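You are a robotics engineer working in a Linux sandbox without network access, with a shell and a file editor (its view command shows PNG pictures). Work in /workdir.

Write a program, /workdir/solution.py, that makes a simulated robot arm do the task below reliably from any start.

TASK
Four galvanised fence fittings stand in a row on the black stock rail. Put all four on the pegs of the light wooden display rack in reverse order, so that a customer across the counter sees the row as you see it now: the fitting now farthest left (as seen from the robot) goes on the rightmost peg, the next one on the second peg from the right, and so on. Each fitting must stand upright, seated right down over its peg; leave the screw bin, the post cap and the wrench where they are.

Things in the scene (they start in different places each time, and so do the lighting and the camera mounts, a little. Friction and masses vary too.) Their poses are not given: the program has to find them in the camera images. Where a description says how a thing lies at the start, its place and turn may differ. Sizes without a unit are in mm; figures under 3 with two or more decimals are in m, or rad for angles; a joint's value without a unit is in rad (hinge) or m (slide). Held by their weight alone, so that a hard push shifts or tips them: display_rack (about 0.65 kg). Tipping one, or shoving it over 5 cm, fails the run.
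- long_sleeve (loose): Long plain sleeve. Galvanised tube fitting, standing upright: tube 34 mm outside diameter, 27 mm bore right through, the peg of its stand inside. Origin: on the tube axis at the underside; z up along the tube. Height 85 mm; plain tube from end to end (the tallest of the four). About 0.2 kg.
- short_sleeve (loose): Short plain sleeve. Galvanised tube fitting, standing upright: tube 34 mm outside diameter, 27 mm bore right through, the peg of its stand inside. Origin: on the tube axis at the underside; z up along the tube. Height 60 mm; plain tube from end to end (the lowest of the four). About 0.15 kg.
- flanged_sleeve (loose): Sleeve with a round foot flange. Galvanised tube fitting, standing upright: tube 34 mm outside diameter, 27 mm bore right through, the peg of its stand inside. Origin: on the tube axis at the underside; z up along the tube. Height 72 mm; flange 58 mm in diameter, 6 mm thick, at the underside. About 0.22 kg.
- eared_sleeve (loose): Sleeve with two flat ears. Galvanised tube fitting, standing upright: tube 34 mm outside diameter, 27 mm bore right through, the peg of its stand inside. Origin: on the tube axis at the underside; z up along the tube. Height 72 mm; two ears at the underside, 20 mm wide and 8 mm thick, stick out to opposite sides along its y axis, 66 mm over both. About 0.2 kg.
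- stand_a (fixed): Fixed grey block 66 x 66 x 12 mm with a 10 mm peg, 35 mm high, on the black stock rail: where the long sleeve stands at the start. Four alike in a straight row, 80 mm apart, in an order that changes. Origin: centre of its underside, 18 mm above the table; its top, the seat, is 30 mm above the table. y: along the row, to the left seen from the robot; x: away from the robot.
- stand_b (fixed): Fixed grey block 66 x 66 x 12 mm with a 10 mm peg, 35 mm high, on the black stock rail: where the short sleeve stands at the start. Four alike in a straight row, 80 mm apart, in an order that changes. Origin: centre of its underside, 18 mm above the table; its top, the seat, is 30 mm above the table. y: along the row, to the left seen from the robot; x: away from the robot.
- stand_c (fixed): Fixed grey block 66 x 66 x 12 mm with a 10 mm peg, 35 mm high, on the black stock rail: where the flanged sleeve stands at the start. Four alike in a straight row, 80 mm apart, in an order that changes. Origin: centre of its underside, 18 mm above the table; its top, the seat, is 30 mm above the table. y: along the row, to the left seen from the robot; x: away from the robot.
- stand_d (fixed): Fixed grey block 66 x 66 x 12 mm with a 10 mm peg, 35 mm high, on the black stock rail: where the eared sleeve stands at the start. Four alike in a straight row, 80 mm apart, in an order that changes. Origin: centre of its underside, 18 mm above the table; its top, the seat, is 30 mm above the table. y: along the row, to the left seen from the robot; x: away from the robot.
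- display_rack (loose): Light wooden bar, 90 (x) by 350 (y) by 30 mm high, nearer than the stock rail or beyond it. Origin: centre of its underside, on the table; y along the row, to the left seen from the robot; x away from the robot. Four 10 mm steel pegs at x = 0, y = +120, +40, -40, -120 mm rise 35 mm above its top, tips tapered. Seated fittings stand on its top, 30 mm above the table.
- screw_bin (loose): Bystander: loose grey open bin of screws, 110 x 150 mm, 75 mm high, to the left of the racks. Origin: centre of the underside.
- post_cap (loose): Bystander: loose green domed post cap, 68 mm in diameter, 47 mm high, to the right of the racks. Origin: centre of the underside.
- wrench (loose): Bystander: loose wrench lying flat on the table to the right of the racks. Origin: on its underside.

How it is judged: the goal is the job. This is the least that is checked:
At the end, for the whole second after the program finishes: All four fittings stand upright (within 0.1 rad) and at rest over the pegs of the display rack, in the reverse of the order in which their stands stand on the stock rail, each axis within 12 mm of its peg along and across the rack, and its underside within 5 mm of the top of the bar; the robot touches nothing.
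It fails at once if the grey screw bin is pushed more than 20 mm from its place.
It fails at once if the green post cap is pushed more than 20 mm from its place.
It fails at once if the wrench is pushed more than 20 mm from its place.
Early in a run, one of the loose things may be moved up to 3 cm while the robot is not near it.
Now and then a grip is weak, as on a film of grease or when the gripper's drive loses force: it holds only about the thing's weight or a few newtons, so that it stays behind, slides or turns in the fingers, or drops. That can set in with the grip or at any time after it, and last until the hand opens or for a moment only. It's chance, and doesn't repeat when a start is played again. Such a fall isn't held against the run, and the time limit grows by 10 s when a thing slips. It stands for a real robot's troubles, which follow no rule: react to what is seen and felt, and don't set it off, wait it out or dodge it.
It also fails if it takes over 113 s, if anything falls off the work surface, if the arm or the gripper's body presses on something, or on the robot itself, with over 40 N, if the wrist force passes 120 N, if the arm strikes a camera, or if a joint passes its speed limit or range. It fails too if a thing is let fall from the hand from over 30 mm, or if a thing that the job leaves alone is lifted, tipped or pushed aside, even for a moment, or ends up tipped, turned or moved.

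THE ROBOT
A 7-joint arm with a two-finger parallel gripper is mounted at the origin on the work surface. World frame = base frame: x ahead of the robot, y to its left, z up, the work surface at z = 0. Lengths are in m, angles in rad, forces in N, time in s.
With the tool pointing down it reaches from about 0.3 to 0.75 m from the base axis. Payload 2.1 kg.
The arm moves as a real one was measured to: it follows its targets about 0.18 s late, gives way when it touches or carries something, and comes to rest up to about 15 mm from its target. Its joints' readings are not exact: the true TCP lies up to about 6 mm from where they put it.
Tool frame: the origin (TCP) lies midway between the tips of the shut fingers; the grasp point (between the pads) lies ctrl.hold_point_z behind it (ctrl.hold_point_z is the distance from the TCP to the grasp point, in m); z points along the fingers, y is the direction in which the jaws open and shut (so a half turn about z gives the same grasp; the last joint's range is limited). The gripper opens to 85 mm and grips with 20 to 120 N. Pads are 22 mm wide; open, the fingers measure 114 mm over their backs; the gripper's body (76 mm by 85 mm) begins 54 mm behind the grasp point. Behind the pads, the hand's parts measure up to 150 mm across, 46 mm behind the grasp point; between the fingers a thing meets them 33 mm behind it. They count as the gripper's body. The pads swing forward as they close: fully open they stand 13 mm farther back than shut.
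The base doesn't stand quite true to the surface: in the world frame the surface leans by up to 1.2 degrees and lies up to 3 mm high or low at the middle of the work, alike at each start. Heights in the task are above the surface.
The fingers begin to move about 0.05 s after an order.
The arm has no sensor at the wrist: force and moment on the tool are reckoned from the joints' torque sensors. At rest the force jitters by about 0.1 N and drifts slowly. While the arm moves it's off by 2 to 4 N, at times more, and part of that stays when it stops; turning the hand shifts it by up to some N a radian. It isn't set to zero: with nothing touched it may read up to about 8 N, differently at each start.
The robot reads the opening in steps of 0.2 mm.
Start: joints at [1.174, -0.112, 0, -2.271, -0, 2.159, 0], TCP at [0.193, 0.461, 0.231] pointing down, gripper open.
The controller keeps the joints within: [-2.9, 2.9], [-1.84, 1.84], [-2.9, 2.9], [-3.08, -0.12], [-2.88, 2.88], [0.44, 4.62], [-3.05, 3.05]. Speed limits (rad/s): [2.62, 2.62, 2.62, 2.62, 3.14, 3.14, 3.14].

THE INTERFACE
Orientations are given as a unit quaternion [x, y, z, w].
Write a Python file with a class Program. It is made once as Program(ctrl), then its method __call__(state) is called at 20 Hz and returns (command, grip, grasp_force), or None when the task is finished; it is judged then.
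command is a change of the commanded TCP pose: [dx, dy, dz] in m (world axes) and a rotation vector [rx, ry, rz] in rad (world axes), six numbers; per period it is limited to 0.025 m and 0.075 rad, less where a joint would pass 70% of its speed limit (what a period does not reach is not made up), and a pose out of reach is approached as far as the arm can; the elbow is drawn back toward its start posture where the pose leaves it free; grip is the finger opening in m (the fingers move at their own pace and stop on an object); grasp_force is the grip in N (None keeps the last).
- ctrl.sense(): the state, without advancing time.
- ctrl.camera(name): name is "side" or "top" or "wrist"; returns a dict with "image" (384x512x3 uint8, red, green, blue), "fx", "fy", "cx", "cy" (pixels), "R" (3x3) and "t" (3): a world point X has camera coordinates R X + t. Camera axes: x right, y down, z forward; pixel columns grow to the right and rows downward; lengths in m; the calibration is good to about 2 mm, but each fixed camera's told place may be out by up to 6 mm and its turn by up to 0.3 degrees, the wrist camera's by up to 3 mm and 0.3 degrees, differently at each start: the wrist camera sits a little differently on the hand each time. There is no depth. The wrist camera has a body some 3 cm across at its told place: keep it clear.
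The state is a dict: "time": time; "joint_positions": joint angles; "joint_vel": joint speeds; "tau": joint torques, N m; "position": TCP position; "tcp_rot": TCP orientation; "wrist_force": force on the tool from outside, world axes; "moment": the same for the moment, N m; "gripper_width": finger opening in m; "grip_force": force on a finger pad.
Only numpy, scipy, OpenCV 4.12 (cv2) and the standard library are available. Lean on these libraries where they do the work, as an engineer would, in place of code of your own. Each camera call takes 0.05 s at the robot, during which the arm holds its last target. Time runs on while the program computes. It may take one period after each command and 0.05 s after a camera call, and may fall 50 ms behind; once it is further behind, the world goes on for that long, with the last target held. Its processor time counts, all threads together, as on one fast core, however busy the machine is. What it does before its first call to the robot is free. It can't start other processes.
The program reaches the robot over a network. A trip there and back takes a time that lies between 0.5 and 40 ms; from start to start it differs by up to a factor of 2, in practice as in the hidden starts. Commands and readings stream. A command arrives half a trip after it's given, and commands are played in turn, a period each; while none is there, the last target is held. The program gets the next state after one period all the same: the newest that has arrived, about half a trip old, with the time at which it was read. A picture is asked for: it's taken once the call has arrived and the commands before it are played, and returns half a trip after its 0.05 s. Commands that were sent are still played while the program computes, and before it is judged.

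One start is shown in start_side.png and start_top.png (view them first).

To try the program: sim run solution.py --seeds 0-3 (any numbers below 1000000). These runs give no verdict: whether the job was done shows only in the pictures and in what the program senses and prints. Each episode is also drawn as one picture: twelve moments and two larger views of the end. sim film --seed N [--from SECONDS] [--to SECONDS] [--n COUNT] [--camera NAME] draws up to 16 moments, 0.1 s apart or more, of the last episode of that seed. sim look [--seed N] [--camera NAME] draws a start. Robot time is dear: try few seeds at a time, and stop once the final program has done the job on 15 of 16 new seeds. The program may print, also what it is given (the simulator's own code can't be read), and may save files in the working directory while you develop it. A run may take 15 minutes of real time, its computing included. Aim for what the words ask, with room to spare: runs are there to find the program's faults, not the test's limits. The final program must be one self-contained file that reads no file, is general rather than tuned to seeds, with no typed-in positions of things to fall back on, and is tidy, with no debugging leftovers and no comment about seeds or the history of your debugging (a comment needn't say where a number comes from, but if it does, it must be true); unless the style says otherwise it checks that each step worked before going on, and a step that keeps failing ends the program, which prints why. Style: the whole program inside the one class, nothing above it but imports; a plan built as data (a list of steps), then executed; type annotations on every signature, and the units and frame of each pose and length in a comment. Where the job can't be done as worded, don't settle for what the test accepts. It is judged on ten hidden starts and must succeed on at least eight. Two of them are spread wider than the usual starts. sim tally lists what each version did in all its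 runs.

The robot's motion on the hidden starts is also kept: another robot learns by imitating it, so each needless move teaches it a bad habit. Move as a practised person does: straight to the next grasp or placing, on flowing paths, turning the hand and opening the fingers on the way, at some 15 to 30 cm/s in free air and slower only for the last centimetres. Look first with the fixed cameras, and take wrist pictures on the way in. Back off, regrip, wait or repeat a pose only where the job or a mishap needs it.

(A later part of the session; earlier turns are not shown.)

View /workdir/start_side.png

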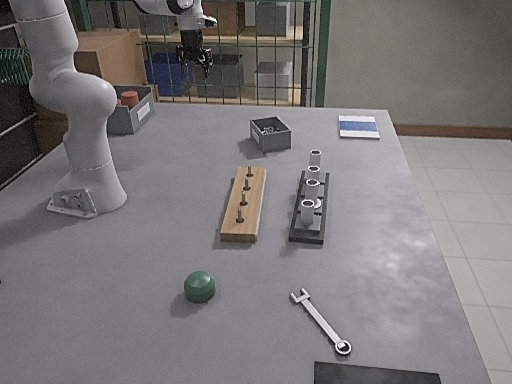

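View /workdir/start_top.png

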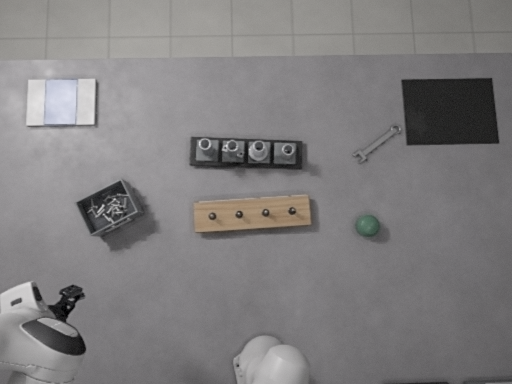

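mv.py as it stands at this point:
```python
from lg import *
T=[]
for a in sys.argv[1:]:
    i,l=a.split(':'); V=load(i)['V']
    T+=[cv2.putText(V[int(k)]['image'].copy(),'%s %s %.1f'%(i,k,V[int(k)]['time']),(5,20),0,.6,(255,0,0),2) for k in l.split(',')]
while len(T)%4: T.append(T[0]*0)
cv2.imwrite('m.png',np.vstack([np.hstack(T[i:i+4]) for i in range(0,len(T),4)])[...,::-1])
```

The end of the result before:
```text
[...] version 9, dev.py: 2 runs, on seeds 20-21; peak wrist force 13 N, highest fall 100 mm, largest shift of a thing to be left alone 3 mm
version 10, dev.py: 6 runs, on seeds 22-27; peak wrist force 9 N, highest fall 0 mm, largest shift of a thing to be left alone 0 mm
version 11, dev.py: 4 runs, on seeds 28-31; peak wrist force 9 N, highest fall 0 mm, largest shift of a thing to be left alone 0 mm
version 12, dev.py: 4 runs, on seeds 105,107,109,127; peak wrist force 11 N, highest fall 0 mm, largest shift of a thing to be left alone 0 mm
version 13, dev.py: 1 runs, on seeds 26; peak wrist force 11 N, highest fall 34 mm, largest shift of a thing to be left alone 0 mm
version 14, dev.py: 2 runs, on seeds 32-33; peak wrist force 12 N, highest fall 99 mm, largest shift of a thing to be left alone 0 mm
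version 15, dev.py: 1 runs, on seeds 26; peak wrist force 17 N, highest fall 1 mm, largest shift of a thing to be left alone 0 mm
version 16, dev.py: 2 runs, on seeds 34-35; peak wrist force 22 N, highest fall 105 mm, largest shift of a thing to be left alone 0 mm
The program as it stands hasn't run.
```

```bash
cd /workdir && sed -n 278,490p solution.py
```

```bash
cd /workdir && sed -n 490,692p solution.py
```

```bash
cd /workdir && python3 mv.py 570669:54,55,56,57,58,59; ls -la m.png; cat hooks.py
```

```text
            self._take(fitting)
        return trouble

    def _lay_out(self, fitting: Record) -> Action:
        """Tells the held fitting's rim from its foot, and lays it across the line from the base."""
        spot = self._free_spot()
        steep = self._turn().apply(fitting["axis"])[2] > 0.55  # then it rests on its foot
        plumb = self._down(np.arctan2(spot[1], spot[0]))
        above = self._pose(spot + 0.17 * self.UP, plumb)
        trouble = yield from self._travel(self._arch(above[:3], above[2], np.zeros(3), 0.11), above)
        if trouble:
            return trouble
        if not steep:
            yield from self._hold(0.2)
            self._see_ends(self._look("wrist"), fitting)
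        axis = plumb.apply(fitting["axis"])
        turn = self._swing(axis, axis * [1, 1, 0]) * plumb
        centre = fitting["rim"] - fitting["axis"] * fitting["height"] / 2  # m, tool frame
        goal = self._pose(spot + (self.TUBE + 0.01) * self.UP - turn.apply(centre), turn)
        trouble = yield from self._travel(np.array([self.wanted[:3], goal[:3]]), goal)
        trouble = trouble or (yield from self._touch_down(0.05))
        if not trouble:
            yield from self._open(fitting)
        return trouble

    def _tip_upright(self, fitting: Record) -> Action:
        """Grips the laid-out fitting with the hand leaning over its rim, then turns it a quarter turn."""
        axis = fitting["axis"] * [1, 1, 0] / np.hypot(*fitting["axis"][:2])
        hold = 0.024  # m from the rim to where the pads cross the axis
        point = fitting["rim"] - hold * axis
        plumb = self._down(np.arctan2(point[1], point[0]))
        eighth = Rotation.from_rotvec(np.cross(axis, self.UP) * np.pi / 4)
        pads = np.array([0, 0, -0.014])  # m, tool frame: that crossing
        turn = eighth.inv() * plumb
        yield from self._move(self._pose(point + 0.005 * self.UP - turn.apply(pads), turn))
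        trouble = yield from self._touch_down(0.08)
        if trouble:
            return trouble
        table = self._tcp()[2] - 0.003  # m, world z: the corners of the open pads touch it
        self.wanted[2] = self.goal[2] = table + 0.011
        trouble = yield from self._close()
        if trouble:
            return trouble
        fitting.update(rim=np.r_[fitting["rim"][:2], table + self.TUBE], axis=axis)
        self._take(fitting)
        turn = eighth * plumb
        goal = self._pose(np.r_[point[:2], table + fitting["height"]] - turn.apply(fitting["rim"]), turn)
        yield from self._move(goal + np.r_[0.05 * self.UP, 0, 0, 0])
        trouble = yield from self._travel(np.array([self.wanted[:3], goal[:3]]), goal)
        trouble = trouble or (yield from self._touch_down())
        if trouble:
            return trouble
        yield from self._open(fitting)
        fitting.update({"axis": self.UP, "is": "upright"})
        yield from self._move(self._pose(fitting["rim"] + 0.04 * self.UP, plumb))
        return None

    def _upright_grasp(self, fitting: Record) -> Rotation:
        """The hand's turn for a fitting that stands off its stand, clear of what is round it."""
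        lean = self._swing(self.UP, fitting["axis"])
        yaws = np.arctan2(fitting["rim"][1], fitting["rim"][0]) + np.array([0, -1, 1, -2, 2, -3, -4, -5]) * np.pi / 8
        point = fitting["rim"] - self.DEPTH * fitting["axis"]
        return min((lean * self._down(yaw) for yaw in yaws), key=lambda turn: self._clash(point, turn, self.OPEN))

    def _fallen_grasp(self, fitting: Record) -> tuple[np.ndarray, Rotation]:
        """TCP point (m) and turn with the jaws across a lying tube, clear of what is round it."""
        axis = fitting["axis"]
        centre = fitting["rim"] - axis * fitting["height"] / 2
        least = np.arctan2(centre[1], centre[0]) - 2.3  # rad; a half turn from here suits the last joint
        plumb = self._down(least + (np.arctan2(axis[1], axis[0]) - np.pi / 2 - least) % np.pi)
        room = fitting["height"] / 2 - (0.028 if fitting["height"] == self.HEIGHTS[1] else 0.01)
        options = []
        for pitch, roll, along, aside, deep in product((-0.35, 0, 0.35), np.linspace(-0.6, 0.6, 7),
                                                       np.linspace(-room, room, 5), (-0.003, 0, 0.003), (0.016, 0.011)):
            turn = plumb * Rotation.from_euler("yx", [pitch, roll])
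            point = centre + along * axis + turn.apply([0, aside - self.middle, deep])
            effort = 0.05 * abs(pitch) + 0.02 * abs(roll) + 0.3 * abs(along) + 2 * abs(aside) - 4 * deep
            options.append((self._clash(point, turn, self.NARROW) + effort, point, turn))
        return min(options, key=lambda option: option[0])[1:]

    def _clash(self, point: np.ndarray, turn: Rotation, opening: float) -> float:
        """How deep (m, summed over points on the hand) a TCP point and turn put the hand into things."""
        finger = opening / 2
        slices = [(0.003, 0.014, finger - 0.001, finger + 0.011), (0.025, 0.014, finger, finger + 0.018),
                  (0.045, 0.022, finger, finger + 0.032), (0.065, 0.024, 0.02, 0.075),
                  (0.073, 0.042, 0.0, 0.047), (0.1, 0.042, 0.0, 0.07)]  # m, tool: -z, half x, least and most y
        hand = [(x * half, side * y, -back) for back, half, near, far in slices
                for x, side, y in product(np.linspace(-1, 1, 5), (-1, 1), (near, (near + far) / 2, far))]
        points = point + turn.apply(hand)
        floor = self._ground(points)
        floor[self.table["bystanders"].query(points[:, :2], distance_upper_bound=0.004)[0] < np.inf] = 0.075
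        for fitting, (bar, key, there) in product(self.fittings, ((self.rail, "stand", "stocked"),
                                                                  (self.rack, "peg", "seated"))):
            seat = self._seat(bar, fitting[key])
            radius, height = (0.024, max(self.HEIGHTS)) if fitting["is"] == there else (0.008, self.PEG)
            floor[np.linalg.norm((points - seat)[:, :2], axis=1) < radius] = seat[2] + height
        wrist = np.linalg.norm((point + turn.apply([0, 0, -0.26]))[:2])  # m from the base axis
        return float(np.maximum(floor - points[:, 2], 0).sum() + 5 * max(wrist - 0.75, 0.33 - wrist, 0))

    def _ground(self, points: np.ndarray) -> np.ndarray:
        """World z (m) of the table, rail, stand or rack under each point."""
        floor = np.full(points.shape[:-1], (self.rail["centre"][2] + self.rack["centre"][2]) / 2 - self.SEAT)
        for bar in (self.rack, self.rail):
            whole, stands = self._footprint(*self._across_and_along(bar, points))
            floor[whole] = bar["centre"][2] - self.BLOCK * (bar is self.rail)
            floor[stands] = bar["centre"][2]
        return floor

    # ---------------------------------------------------------------- the hand

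    def _close(self) -> Action:
        """Shuts the fingers once the hand is at its goal; they must stop on a tube and press it."""
        yield from self._hold(0.7, lambda: np.linalg.norm(self._tcp() - self.goal[:3]) < 0.006)
        if np.linalg.norm(self._tcp() - self.goal[:3]) > 0.014:
            return "the hand is held up on its way in"
        self.usual_trim[False] = self.trim.copy()
        self.grip = 0.0
        widths = [self.state["gripper_width"]]
        while len(widths) < 5 or widths[-2] - widths[-1] > 0.002:
            yield self._drive(touching=True)
            widths.append(self.state["gripper_width"])
        yield from self._hold(0.2, lambda: self.state["grip_force"] > self.WEAK)
        if not 0.026 < self.state["gripper_width"] < 0.040:
            return "the fingers did not close on the tube"
        return None if self.state["grip_force"] > self.WEAK else "the grip is weak"

    def _open(self, fitting: Record) -> Iterator[Command]:
        """Stops pressing down and opens the fingers until they are off the tube."""
        self.usual_trim[True] = self.trim.copy()
        self.wanted[2] = max(self.wanted[2], self._tcp()[2])
        self.grip = self.OPEN
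        self._lose(fitting)
        yield from self._hold(1.0, lambda: self.state["gripper_width"] > 0.038)

    def _holding(self) -> bool:
        return self.grip == 0 and self.state["gripper_width"] > 0.022

    def _pressed(self, force: float) -> bool:
        """Whether something has begun to push the tool up with this force (N)."""
        return self.loads[-1] - np.median(self.loads) > force

    def _take(self, fitting: Record) -> None:
        """Notes a fitting as held: its rim and axis go into the tool frame, midway between the pads."""
        back = self._turn().inv()
        rim, axis = back.apply(fitting["rim"] - self._tcp()), back.apply(fitting["axis"]) * [1, 0, 1]
        fitting.update({"rim": np.r_[rim[0], self.middle, rim[2]], "axis": axis / np.linalg.norm(axis), "is": "held"})

    def _lose(self, fitting: Record) -> str:
        """Notes a fitting as out of the hand and yet to be seen, near its last place in the world frame."""
        if fitting["is"] == "held":
            turn = self._turn()
            fitting.update(rim=self._tcp() + turn.apply(fitting["rim"]), axis=turn.apply(fitting["axis"]))
        fitting["is"] = "lost"
        return "it slipped out of the fingers"

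    def _over_peg(self, fitting: Record) -> np.ndarray:
        """The pose in which the held fitting stands plumb and seated over its peg."""
        turn = self._down(self.rack["yaw"])
        turn = self._swing(turn.apply(fitting["axis"]), self.UP) * turn
        foot = fitting["rim"] - fitting["height"] * fitting["axis"]  # tool frame
        return self._pose(self._seat(self.rack, fitting["peg"]) - turn.apply(foot), turn)

    # ---------------------------------------------------------------- geometry

    def _tcp(self) -> np.ndarray:
        return np.array(self.state["position"])

    def _turn(self) -> Rotation:
        return Rotation.from_quat(self.state["tcp_rot"])

    def _pose(self, point: np.ndarray, turn: Rotation) -> np.ndarray:
        return np.r_[point, (turn * self.home.inv()).as_rotvec()]

    def _gap(self) -> float:
        """Level distance (m) from the TCP to its goal."""
        return float(np.linalg.norm(self._tcp()[:2] - self.goal[:2]))

    @staticmethod
    def _down(yaw: float) -> Rotation:
        """The hand pointing down, its jaws across a row that is turned by yaw (rad)."""
        return Rotation.from_euler("xz", [np.pi, yaw + np.pi / 2])

    @staticmethod
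    def _swing(source: np.ndarray, target: np.ndarray) -> Rotation:
        """The shortest turn from one direction to another."""
        return Rotation.align_vectors([target], [source])[0]

    def _seat(self, bar: Record, index: int) -> np.ndarray:
        """The foot (m) of a bar's peg."""
        return bar["centre"] + self.ROW[index] * np.array([-np.sin(bar["yaw"]), np.cos(bar["yaw"]), 0])

    def _anchor(self, bar: Record, index: int, seat: np.ndarray, yaw: float) -> None:
        """Places a bar by its yaw (rad) and the foot (m) of one peg, as the wrist camera saw them."""
        bar.update(yaw=yaw, anchored=True)
        bar["centre"] = bar["centre"] + seat - self._seat(bar, index)

    @staticmethod
    def _across_and_along(bar: Record, points: np.ndarray) -> np.ndarray:
        """Unsigned x and y (m) of points in a bar's frame."""
        local = (points - bar["centre"]) @ Rotation.from_euler("z", bar["yaw"]).as_matrix()[:, :2]
        return np.abs(np.moveaxis(local, -1, 0))

    def _footprint(self, x: np.ndarray, y: np.ndarray) -> tuple[np.ndarray, np.ndarray]:
        """Which points (unsigned, m, bar frame) are over the bar, and which over its stands."""
        stands = np.abs(np.abs(y - (self.ROW[0] + self.ROW[1]) / 2) - self.ROW[1]) < self.STAND
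        return (x < self.BAR[0]) & (y < self.BAR[1]), (x < self.STAND) & stands

    # ---------------------------------------------------------------- motion

    def _arch(self, end: np.ndarray, top: float, approach: np.ndarray, rise: float = 0.055) -> np.ndarray:
        """TCP points (m): back along the fingers by rise, over world z = top, in from end + approach."""
        start = self.wanted[:3]
        if np.linalg.norm((end - start)[:2]) < 0.012:
```

```text
        if np.linalg.norm((end - start)[:2]) < 0.012:
            return np.array([start, end])
        u = np.linspace(0, 1, 30)[:, None]
        parts, inner = [start[None]], end + approach
        over_end = np.r_[inner[:2], max(top, inner[2])]

        def corner(low: np.ndarray, apex: np.ndarray, other: np.ndarray) -> np.ndarray:
            level = apex + (other - apex) * 0.09 / max(np.linalg.norm(other - apex), 0.18)
            return (1 - u) ** 2 * low + 2 * u * (1 - u) * apex + u**2 * level

        over_start = start
        if start[2] < top - 0.01:
            outer = start + self._turn().apply([0, 0, -min(rise, (top - start[2]) * 2 / 3)])
            over_start = np.r_[outer[:2], top]
            parts.append(corner(outer, over_start, over_end))
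        return np.concatenate(parts + [corner(inner, over_end, over_start)[::-1], end[None]])

    def _move(self, goal: np.ndarray) -> Iterator[Command]:
        """Goes up and across to a pose in free air, and lets the arm catch up."""
        yield from self._travel(self._arch(goal[:3], goal[2], np.zeros(3)), goal)
        yield from self._hold(0.3)

    def _travel(self, path: np.ndarray, goal: np.ndarray, looks: Sequence[Look] = (), entry: float = 0.0,
                alarm: Callable[[], Optional[str]] = lambda: None) -> Action:
        """Follows a path to a pose, with wrist pictures on the way; ends early on an alarm or on landing.

        The last 'entry' m of the path are begun only when the hand is lined up over the goal.
        """
        looks, lined_up, last, waited = list(looks), entry == 0, self._tcp(), 0.0
        for left in self._follow(path, goal):
            if self.grip == 0 and not self._holding():
                return "it slipped out of the fingers"
            if alarm():
                return alarm()
            if self.wanted[2] < self._tcp()[2] and self._pressed(9.0 if left < 0.05 else 18.0):
                self.wanted[2] = self._tcp()[2]
                return None
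            if not lined_up:
                soon = self._tcp() + 3 * (self._tcp() - last) - self.goal[:3]  # m, three periods from now
                lined_up = waited > 2.0 or (not looks and self._gap() < 0.008 and np.hypot(*soon[:2]) < 0.0052)
                self.pace, last = float(np.clip((left - entry) / 0.035, 0.02, 1)), self._tcp()
                waited += (1 - self.pace) * self.PERIOD
            if lined_up:
                self.pace = min(1.0, self.pace + 0.35)
            if looks and looks[0][0]():
                yield self._drive(early=True)
                trouble = looks.pop(0)[1](self._look("wrist"))
                if trouble:
                    return trouble
            else:
                yield self._drive()
        return None

    def _follow(self, path: np.ndarray, goal: np.ndarray) -> Iterator[float]:
        """Moves the wanted pose along a path, blending in changes of self.goal; yields the way left (m)."""
        run = np.r_[0, np.cumsum(np.linalg.norm(np.diff(path, axis=0), axis=1))]
        s, ds = np.linspace(0, max(run[-1], 0.008), 120, retstep=True)
        points = np.stack([np.interp(s, run, c) for c in path.T], axis=1)
        share = np.clip((s - min(0.04, s[-1] / 4)) / max(s[-1] - 0.11, s[-1] / 2), 0, 1)
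        turns = self.wanted[3:] + np.outer(share**2 * (3 - 2 * share), goal[3:] - self.wanted[3:])
        bend = np.linalg.norm(np.gradient(np.gradient(points, ds, axis=0), ds, axis=0), axis=1)  # 1/m
        twist = np.linalg.norm(np.gradient(turns, ds, axis=0) / self.SPIN, axis=1)  # s/m that turning needs
        landing = (0.035 if self.grip == 0 else 0.06) + 1.8 * (s[-1] - s)  # m/s
        speed = np.minimum.reduce([np.sqrt(self.ACCEL / (bend + 1e-6)), 1.0 / (twist + 1e-6), landing])
        speed = np.r_[0, np.minimum(speed[1:], self.SPEED)]
        speed = np.sqrt(np.min(speed**2 + 2 * self.ACCEL * np.abs(s[:, None] - s), axis=1))
        times = np.r_[0, np.cumsum(2 * ds / (speed[1:] + speed[:-1]))]
        self.goal, self.pace = goal.copy(), 1.0
        shift = np.zeros((2, 6))  # change of the goal, smoothed twice
        now, last = 0.0, self.state["time"] - self.PERIOD
        while now < times[-1] or np.linalg.norm((self.goal - self.wanted)[:3]) > 0.001:
            now += self.pace * np.clip(self.state["time"] - last, self.PERIOD, 1.7 * self.PERIOD)
            last = self.state["time"]
            shift[0] += 0.45 * (self.goal - goal - shift[0])
            shift[1] += 0.45 * (shift[0] - shift[1])
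            self.wanted = np.array([np.interp(now, times, c) for c in (*points.T, *turns.T)]) + shift[1]
            yield float(s[-1] - np.interp(now, times, s))

    def _touch_down(self, reach: float = 0.022) -> Action:
        """Creeps down until the hand's load bears, at most reach (m) below the goal."""
        while not self._pressed(4.0):
            if self.grip == 0 and not self._holding():
                return "it slipped out of the fingers"
            if self.wanted[2] < self.goal[2] - reach:
                return "nothing is felt underneath"
            self.wanted[2] -= 0.028 * self.PERIOD
            yield self._drive(touching=True)
        return None

    def _hold(self, limit: float, until: Callable[[], bool] = lambda: False) -> Iterator[Command]:
        """Keeps the wanted pose until something is so, for limit (s) at most."""
        end = self.state["time"] + limit
        while self.state["time"] < end and not until():
            yield self._drive(touching=True)

    def _rate(self) -> np.ndarray:
        """How fast the hand's pose is expected to change now, in m/s and rad/s."""
        return (self.expected[-2] - self.expected[-1]) / (self.LAG / 3)

    def _drive(self, early: bool = False, touching: bool = False) -> Command:
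        """The command for the wanted pose, trimmed by how the arm strays from its expected lag.

        'early' leads a little, to bridge the pause of a picture; 'touching' leaves the height untrimmed.
        """
        dt = float(np.clip(self.state["time"] - self.clock, 0.02, 0.4))
        self.clock = self.state["time"]
        for _ in range(8):
            self.expected[1:] += (self.expected[:-1] - self.expected[1:]) * (dt / 8) / (self.LAG / 3)
        error = self.expected[-1] - self._pose(self._tcp(), self._turn())
        rate = self._rate()
        haste = np.hypot(np.hypot(*rate[:2]), rate * [0, 0, 1, 1, 1, 1]) / [0.06, 0.06, 0.05, 0.1, 0.1, 0.1]
        trust = 1 / (1 + haste**2)
        self.trim += (1 - trust[0]) * (self.usual_trim[self.grip == 0] - self.trim) * 2.5 * self.PERIOD
        trust[2] *= not touching
        limit = np.repeat([0.022, 0.06], 3)
        self.trim = np.clip(self.trim + np.repeat([2.8, 1.5], 3) * trust * error * min(dt, 0.1), -limit, limit)
        correction = self.trim + 0.35 * trust * error
        step = self.wanted + correction - self.sent + 0.3 * early * (self.wanted - self.expected[0])
        step /= max(1.0, np.linalg.norm(step[:3]) / 0.018, np.linalg.norm(step[3:]) / 0.065)
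        twist = Rotation.from_rotvec(self.sent[3:] + step[3:]) * Rotation.from_rotvec(self.sent[3:]).inv()
        self.sent += step
        self.expected[0] = self.sent - correction
        return np.r_[step[:3], twist.as_rotvec()], self.grip, self.FORCE

    # ---------------------------------------------------------------- the top camera

    def _plan_view(self, corner: np.ndarray, cell: float, size: tuple[int, int]) -> np.ndarray:
        """The overview redrawn on the level plane through corner (m): columns along x, rows along y."""
        lens = self.overview["K"] @ self.overview["R"]
        to_image = np.c_[lens[:, :2] * cell, lens @ (corner - self.overview["eye"])]
        return cv2.warpPerspective(self.overview["image"], to_image, size, borderMode=cv2.BORDER_REPLICATE,
                                   flags=cv2.INTER_LINEAR | cv2.WARP_INVERSE_MAP).astype(np.float32)

    def _find_bar(self, kind: str) -> Record:
        """Finds the "rack" as a wood-coloured oblong, or the "rail" as a black frame round four stands."""
        cell, corner = 0.003, np.array([0.15, -0.5, self.SEAT - self.BLOCK / 2 * (kind == "rail")])  # m
        plan = self._plan_view(corner, cell, (270, 334))
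        grey = plan.mean(axis=2)
        plan = np.log(grey + 20) if kind == "rail" else (plan[..., 0] - plan[..., 2]) / (grey + 10)
        x, y = np.meshgrid(np.arange(-48, 49) * cell, np.arange(-70, 71) * cell)

        def match(yaw: float) -> tuple[float, float, tuple[int, int]]:
            u, v = np.abs(np.cos(yaw) * x + np.sin(yaw) * y), np.abs(np.cos(yaw) * y - np.sin(yaw) * x)
            whole, stands = self._footprint(u, v)
            around = self._footprint(u - 0.012, v - 0.012)[0] & ~whole
            areas = {"rack": [(1, whole), (-1, around)],
                     "rail": [(0.5, around), (0.5, stands), (-1, whole & ~stands)]}[kind]
            template = sum(weight * area / area.sum() for weight, area in areas).astype(np.float32)
            _, score, _, at = cv2.minMaxLoc(cv2.matchTemplate(plan, template, cv2.TM_CCORR))
            return score, yaw, at

        rough = max(map(match, np.linspace(-0.56, 0.56, 15)))[1]
        score, yaw, at = max(map(match, rough + np.linspace(-0.045, 0.045, 7)))
        centre = np.r_[corner[:2] + cell * np.array(at) - [x[0, 0], y[0, 0]], self.SEAT]
        return {"centre": centre, "yaw": yaw, "score": score, "anchored": False}

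    def _map_table(self) -> Record:
        """A grid of table "points" (m), the free "room" (m) round each, and the points that "bystanders" cover."""
        cell, corner = 0.005, np.array([-0.1, -0.75, 0.02])  # m
        plan = cv2.GaussianBlur(self._plan_view(corner, cell, (200, 300)), (0, 0), 1.0)
        edges = cv2.Canny(plan.astype(np.uint8), 30, 60)
        room = cell * cv2.distanceTransform(255 - edges, cv2.DIST_L2, 5)
        points = np.dstack([*np.meshgrid(np.arange(200), np.arange(300)), 0 * room]) * cell + corner * [1, 1, 0]
        for bar in (self.rack, self.rail):
            edges[self._footprint(*(self._across_and_along(bar, points) - 0.03))[0]] = 0
        for contour in cv2.findContours(cv2.dilate(edges, None), cv2.RETR_EXTERNAL, cv2.CHAIN_APPROX_SIMPLE)[0]:
            cv2.fillConvexPoly(edges, cv2.convexHull(contour), 255)
        return {"points": points, "room": room, "bystanders": KDTree(points[cv2.erode(edges, None) > 0][:, :2])}

    def _free_spot(self) -> np.ndarray:
        """A point (m) of bare table within easy reach, with room round it for the leaning hand."""
        points = self.table["points"].reshape(-1, 3)
        worth = np.minimum(self.table["room"].ravel(), 0.19) - 0.05 * np.linalg.norm(points - self._tcp(), axis=1)
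        x, y = points[:, :2].T
        worth[(np.abs(np.hypot(x, y) - 0.51) > 0.09) | (np.abs(np.arctan2(y, x)) > 1.2)] = -1
        return points[worth.argmax()]

    # ---------------------------------------------------------------- the wrist camera

    def _see_on_stand(self, view: Record, fitting: Record) -> bool:
        """Measures a fitting's stand, then its rim and its height; False if it does not stand there."""
        stand = fitting["stand"]
        outline = np.concatenate([self._box(self.STAND, self.STAND, y - self.ROW[stand]) for y in self.ROW])
        guess = self._seat(self.rail, stand)
        reach, depth = (0.008, 0.006) if self.rail["anchored"] else (0.024, 0.012)
        seat, yaw, score = self._match(view, outline, guess, reach, depth, self.rail["yaw"], 0.03)
        if score > 0.3:
            if not self.rack["anchored"]:
                self.rack["centre"] += seat - guess  # the top camera errs alike for both bars
            self._anchor(self.rail, stand, seat, yaw)
        seat = self._seat(self.rail, stand)
        rim, _, score = self._match(view, self.rim_outline, seat + self.HEIGHTS[1] * self.UP, 0.016, 0.018)
        blur = np.hypot(*self._rate()[:2])  # m/s; a smeared rim also fits at a wrong height
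        if score < 0.4 + 1.1 * blur or np.linalg.norm((rim - seat)[:2]) > 0.013:
            return False
        fitting.update(rim=rim, height=min(self.HEIGHTS, key=lambda height: abs(rim[2] - seat[2] - height)))
        return True

    def _see_upright(self, view: Record, fitting: Record) -> bool:
        """Measures the rim of a fitting that stands off its stand."""
        outline = self.rim_outline @ self._swing(self.UP, fitting["axis"]).as_matrix().T
        rim, _, score = self._match(view, outline, fitting["rim"], 0.02, 0.012)
        if score > 0.4:
```

```text
-rw-r--r-- 1 agent agent 2075881 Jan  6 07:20 m.png

import pickle, os
np.set_printoptions(precision=1,suppress=True,linewidth=200)
_P=Program
class Program(_P):
    def __init__(s,ctrl):
        s.L=[];s.V=[];s.M=[]
        super().__init__(ctrl)
    def _look(s,cam):
        v=super()._look(cam); s.V.append({k:v[k] for k in('image','fx','fy','cx','cy','R','t')}|{'name':cam,'time':s.state['time']})
        if len(s.V)==1: s.f=open('/workdir/data/run_%d.pkl'%(int(abs(v['t'][0])*1e9)%1000000),'wb'); print('log',s.f.name)
        pickle.dump(('V',s.V[-1]),s.f); return v
    def _match(s,view,o,p,*a):
        r=super()._match(view,o,p,*a)
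        import sys
        pickle.dump(('M',(s.state['time'],len(s.V)-1,sys._getframe(1).f_code.co_name,len(o),p,r)),s.f); return r
    def __call__(s,st):
        g=s.grip
        r=super().__call__(st)
        pickle.dump(('L',(st,s.wanted.copy(),s.goal.copy(),s.trim.copy(),s._pose(s._tcp(),s._turn()),s.grip,s.pace)),s.f); pickle.dump(('S',s.sent.copy()),s.f); s.f.flush()
        return r
    def _search(s,*a):
        r=super()._search(*a); print(' %.1f search'%s.state['time'],len(s.V),r[0]*1e3,(r[1]*100).round(),round(r[2],2))
        pickle.dump(('D',(len(s.V),a[1:],r,dict(s.rack),dict(s.rail),[dict(f) for f in s.fittings])),s.f); return r
    def _see_ends(s,v,f):
        a=f['axis'].copy(); pickle.dump(('E',(len(s.V)-1,dict(f),s.mount)),s.f); r=super()._see_ends(v,f); print(' ends',len(s.V)-1,f['height'],a*100,f['axis']*100); return r
    def _fallen_grasp(s,f):
        r=super()._fallen_grasp(f); print(' grasp',r[0]*1e3,r[1].apply([0,0,100]),'clash %.3f'%s._clash(*r,s.NARROW)); return r
    def _free_spot(s):
        r=super()._free_spot(); print(' spot',r*1e3); return r
```

View /workdir/m.png

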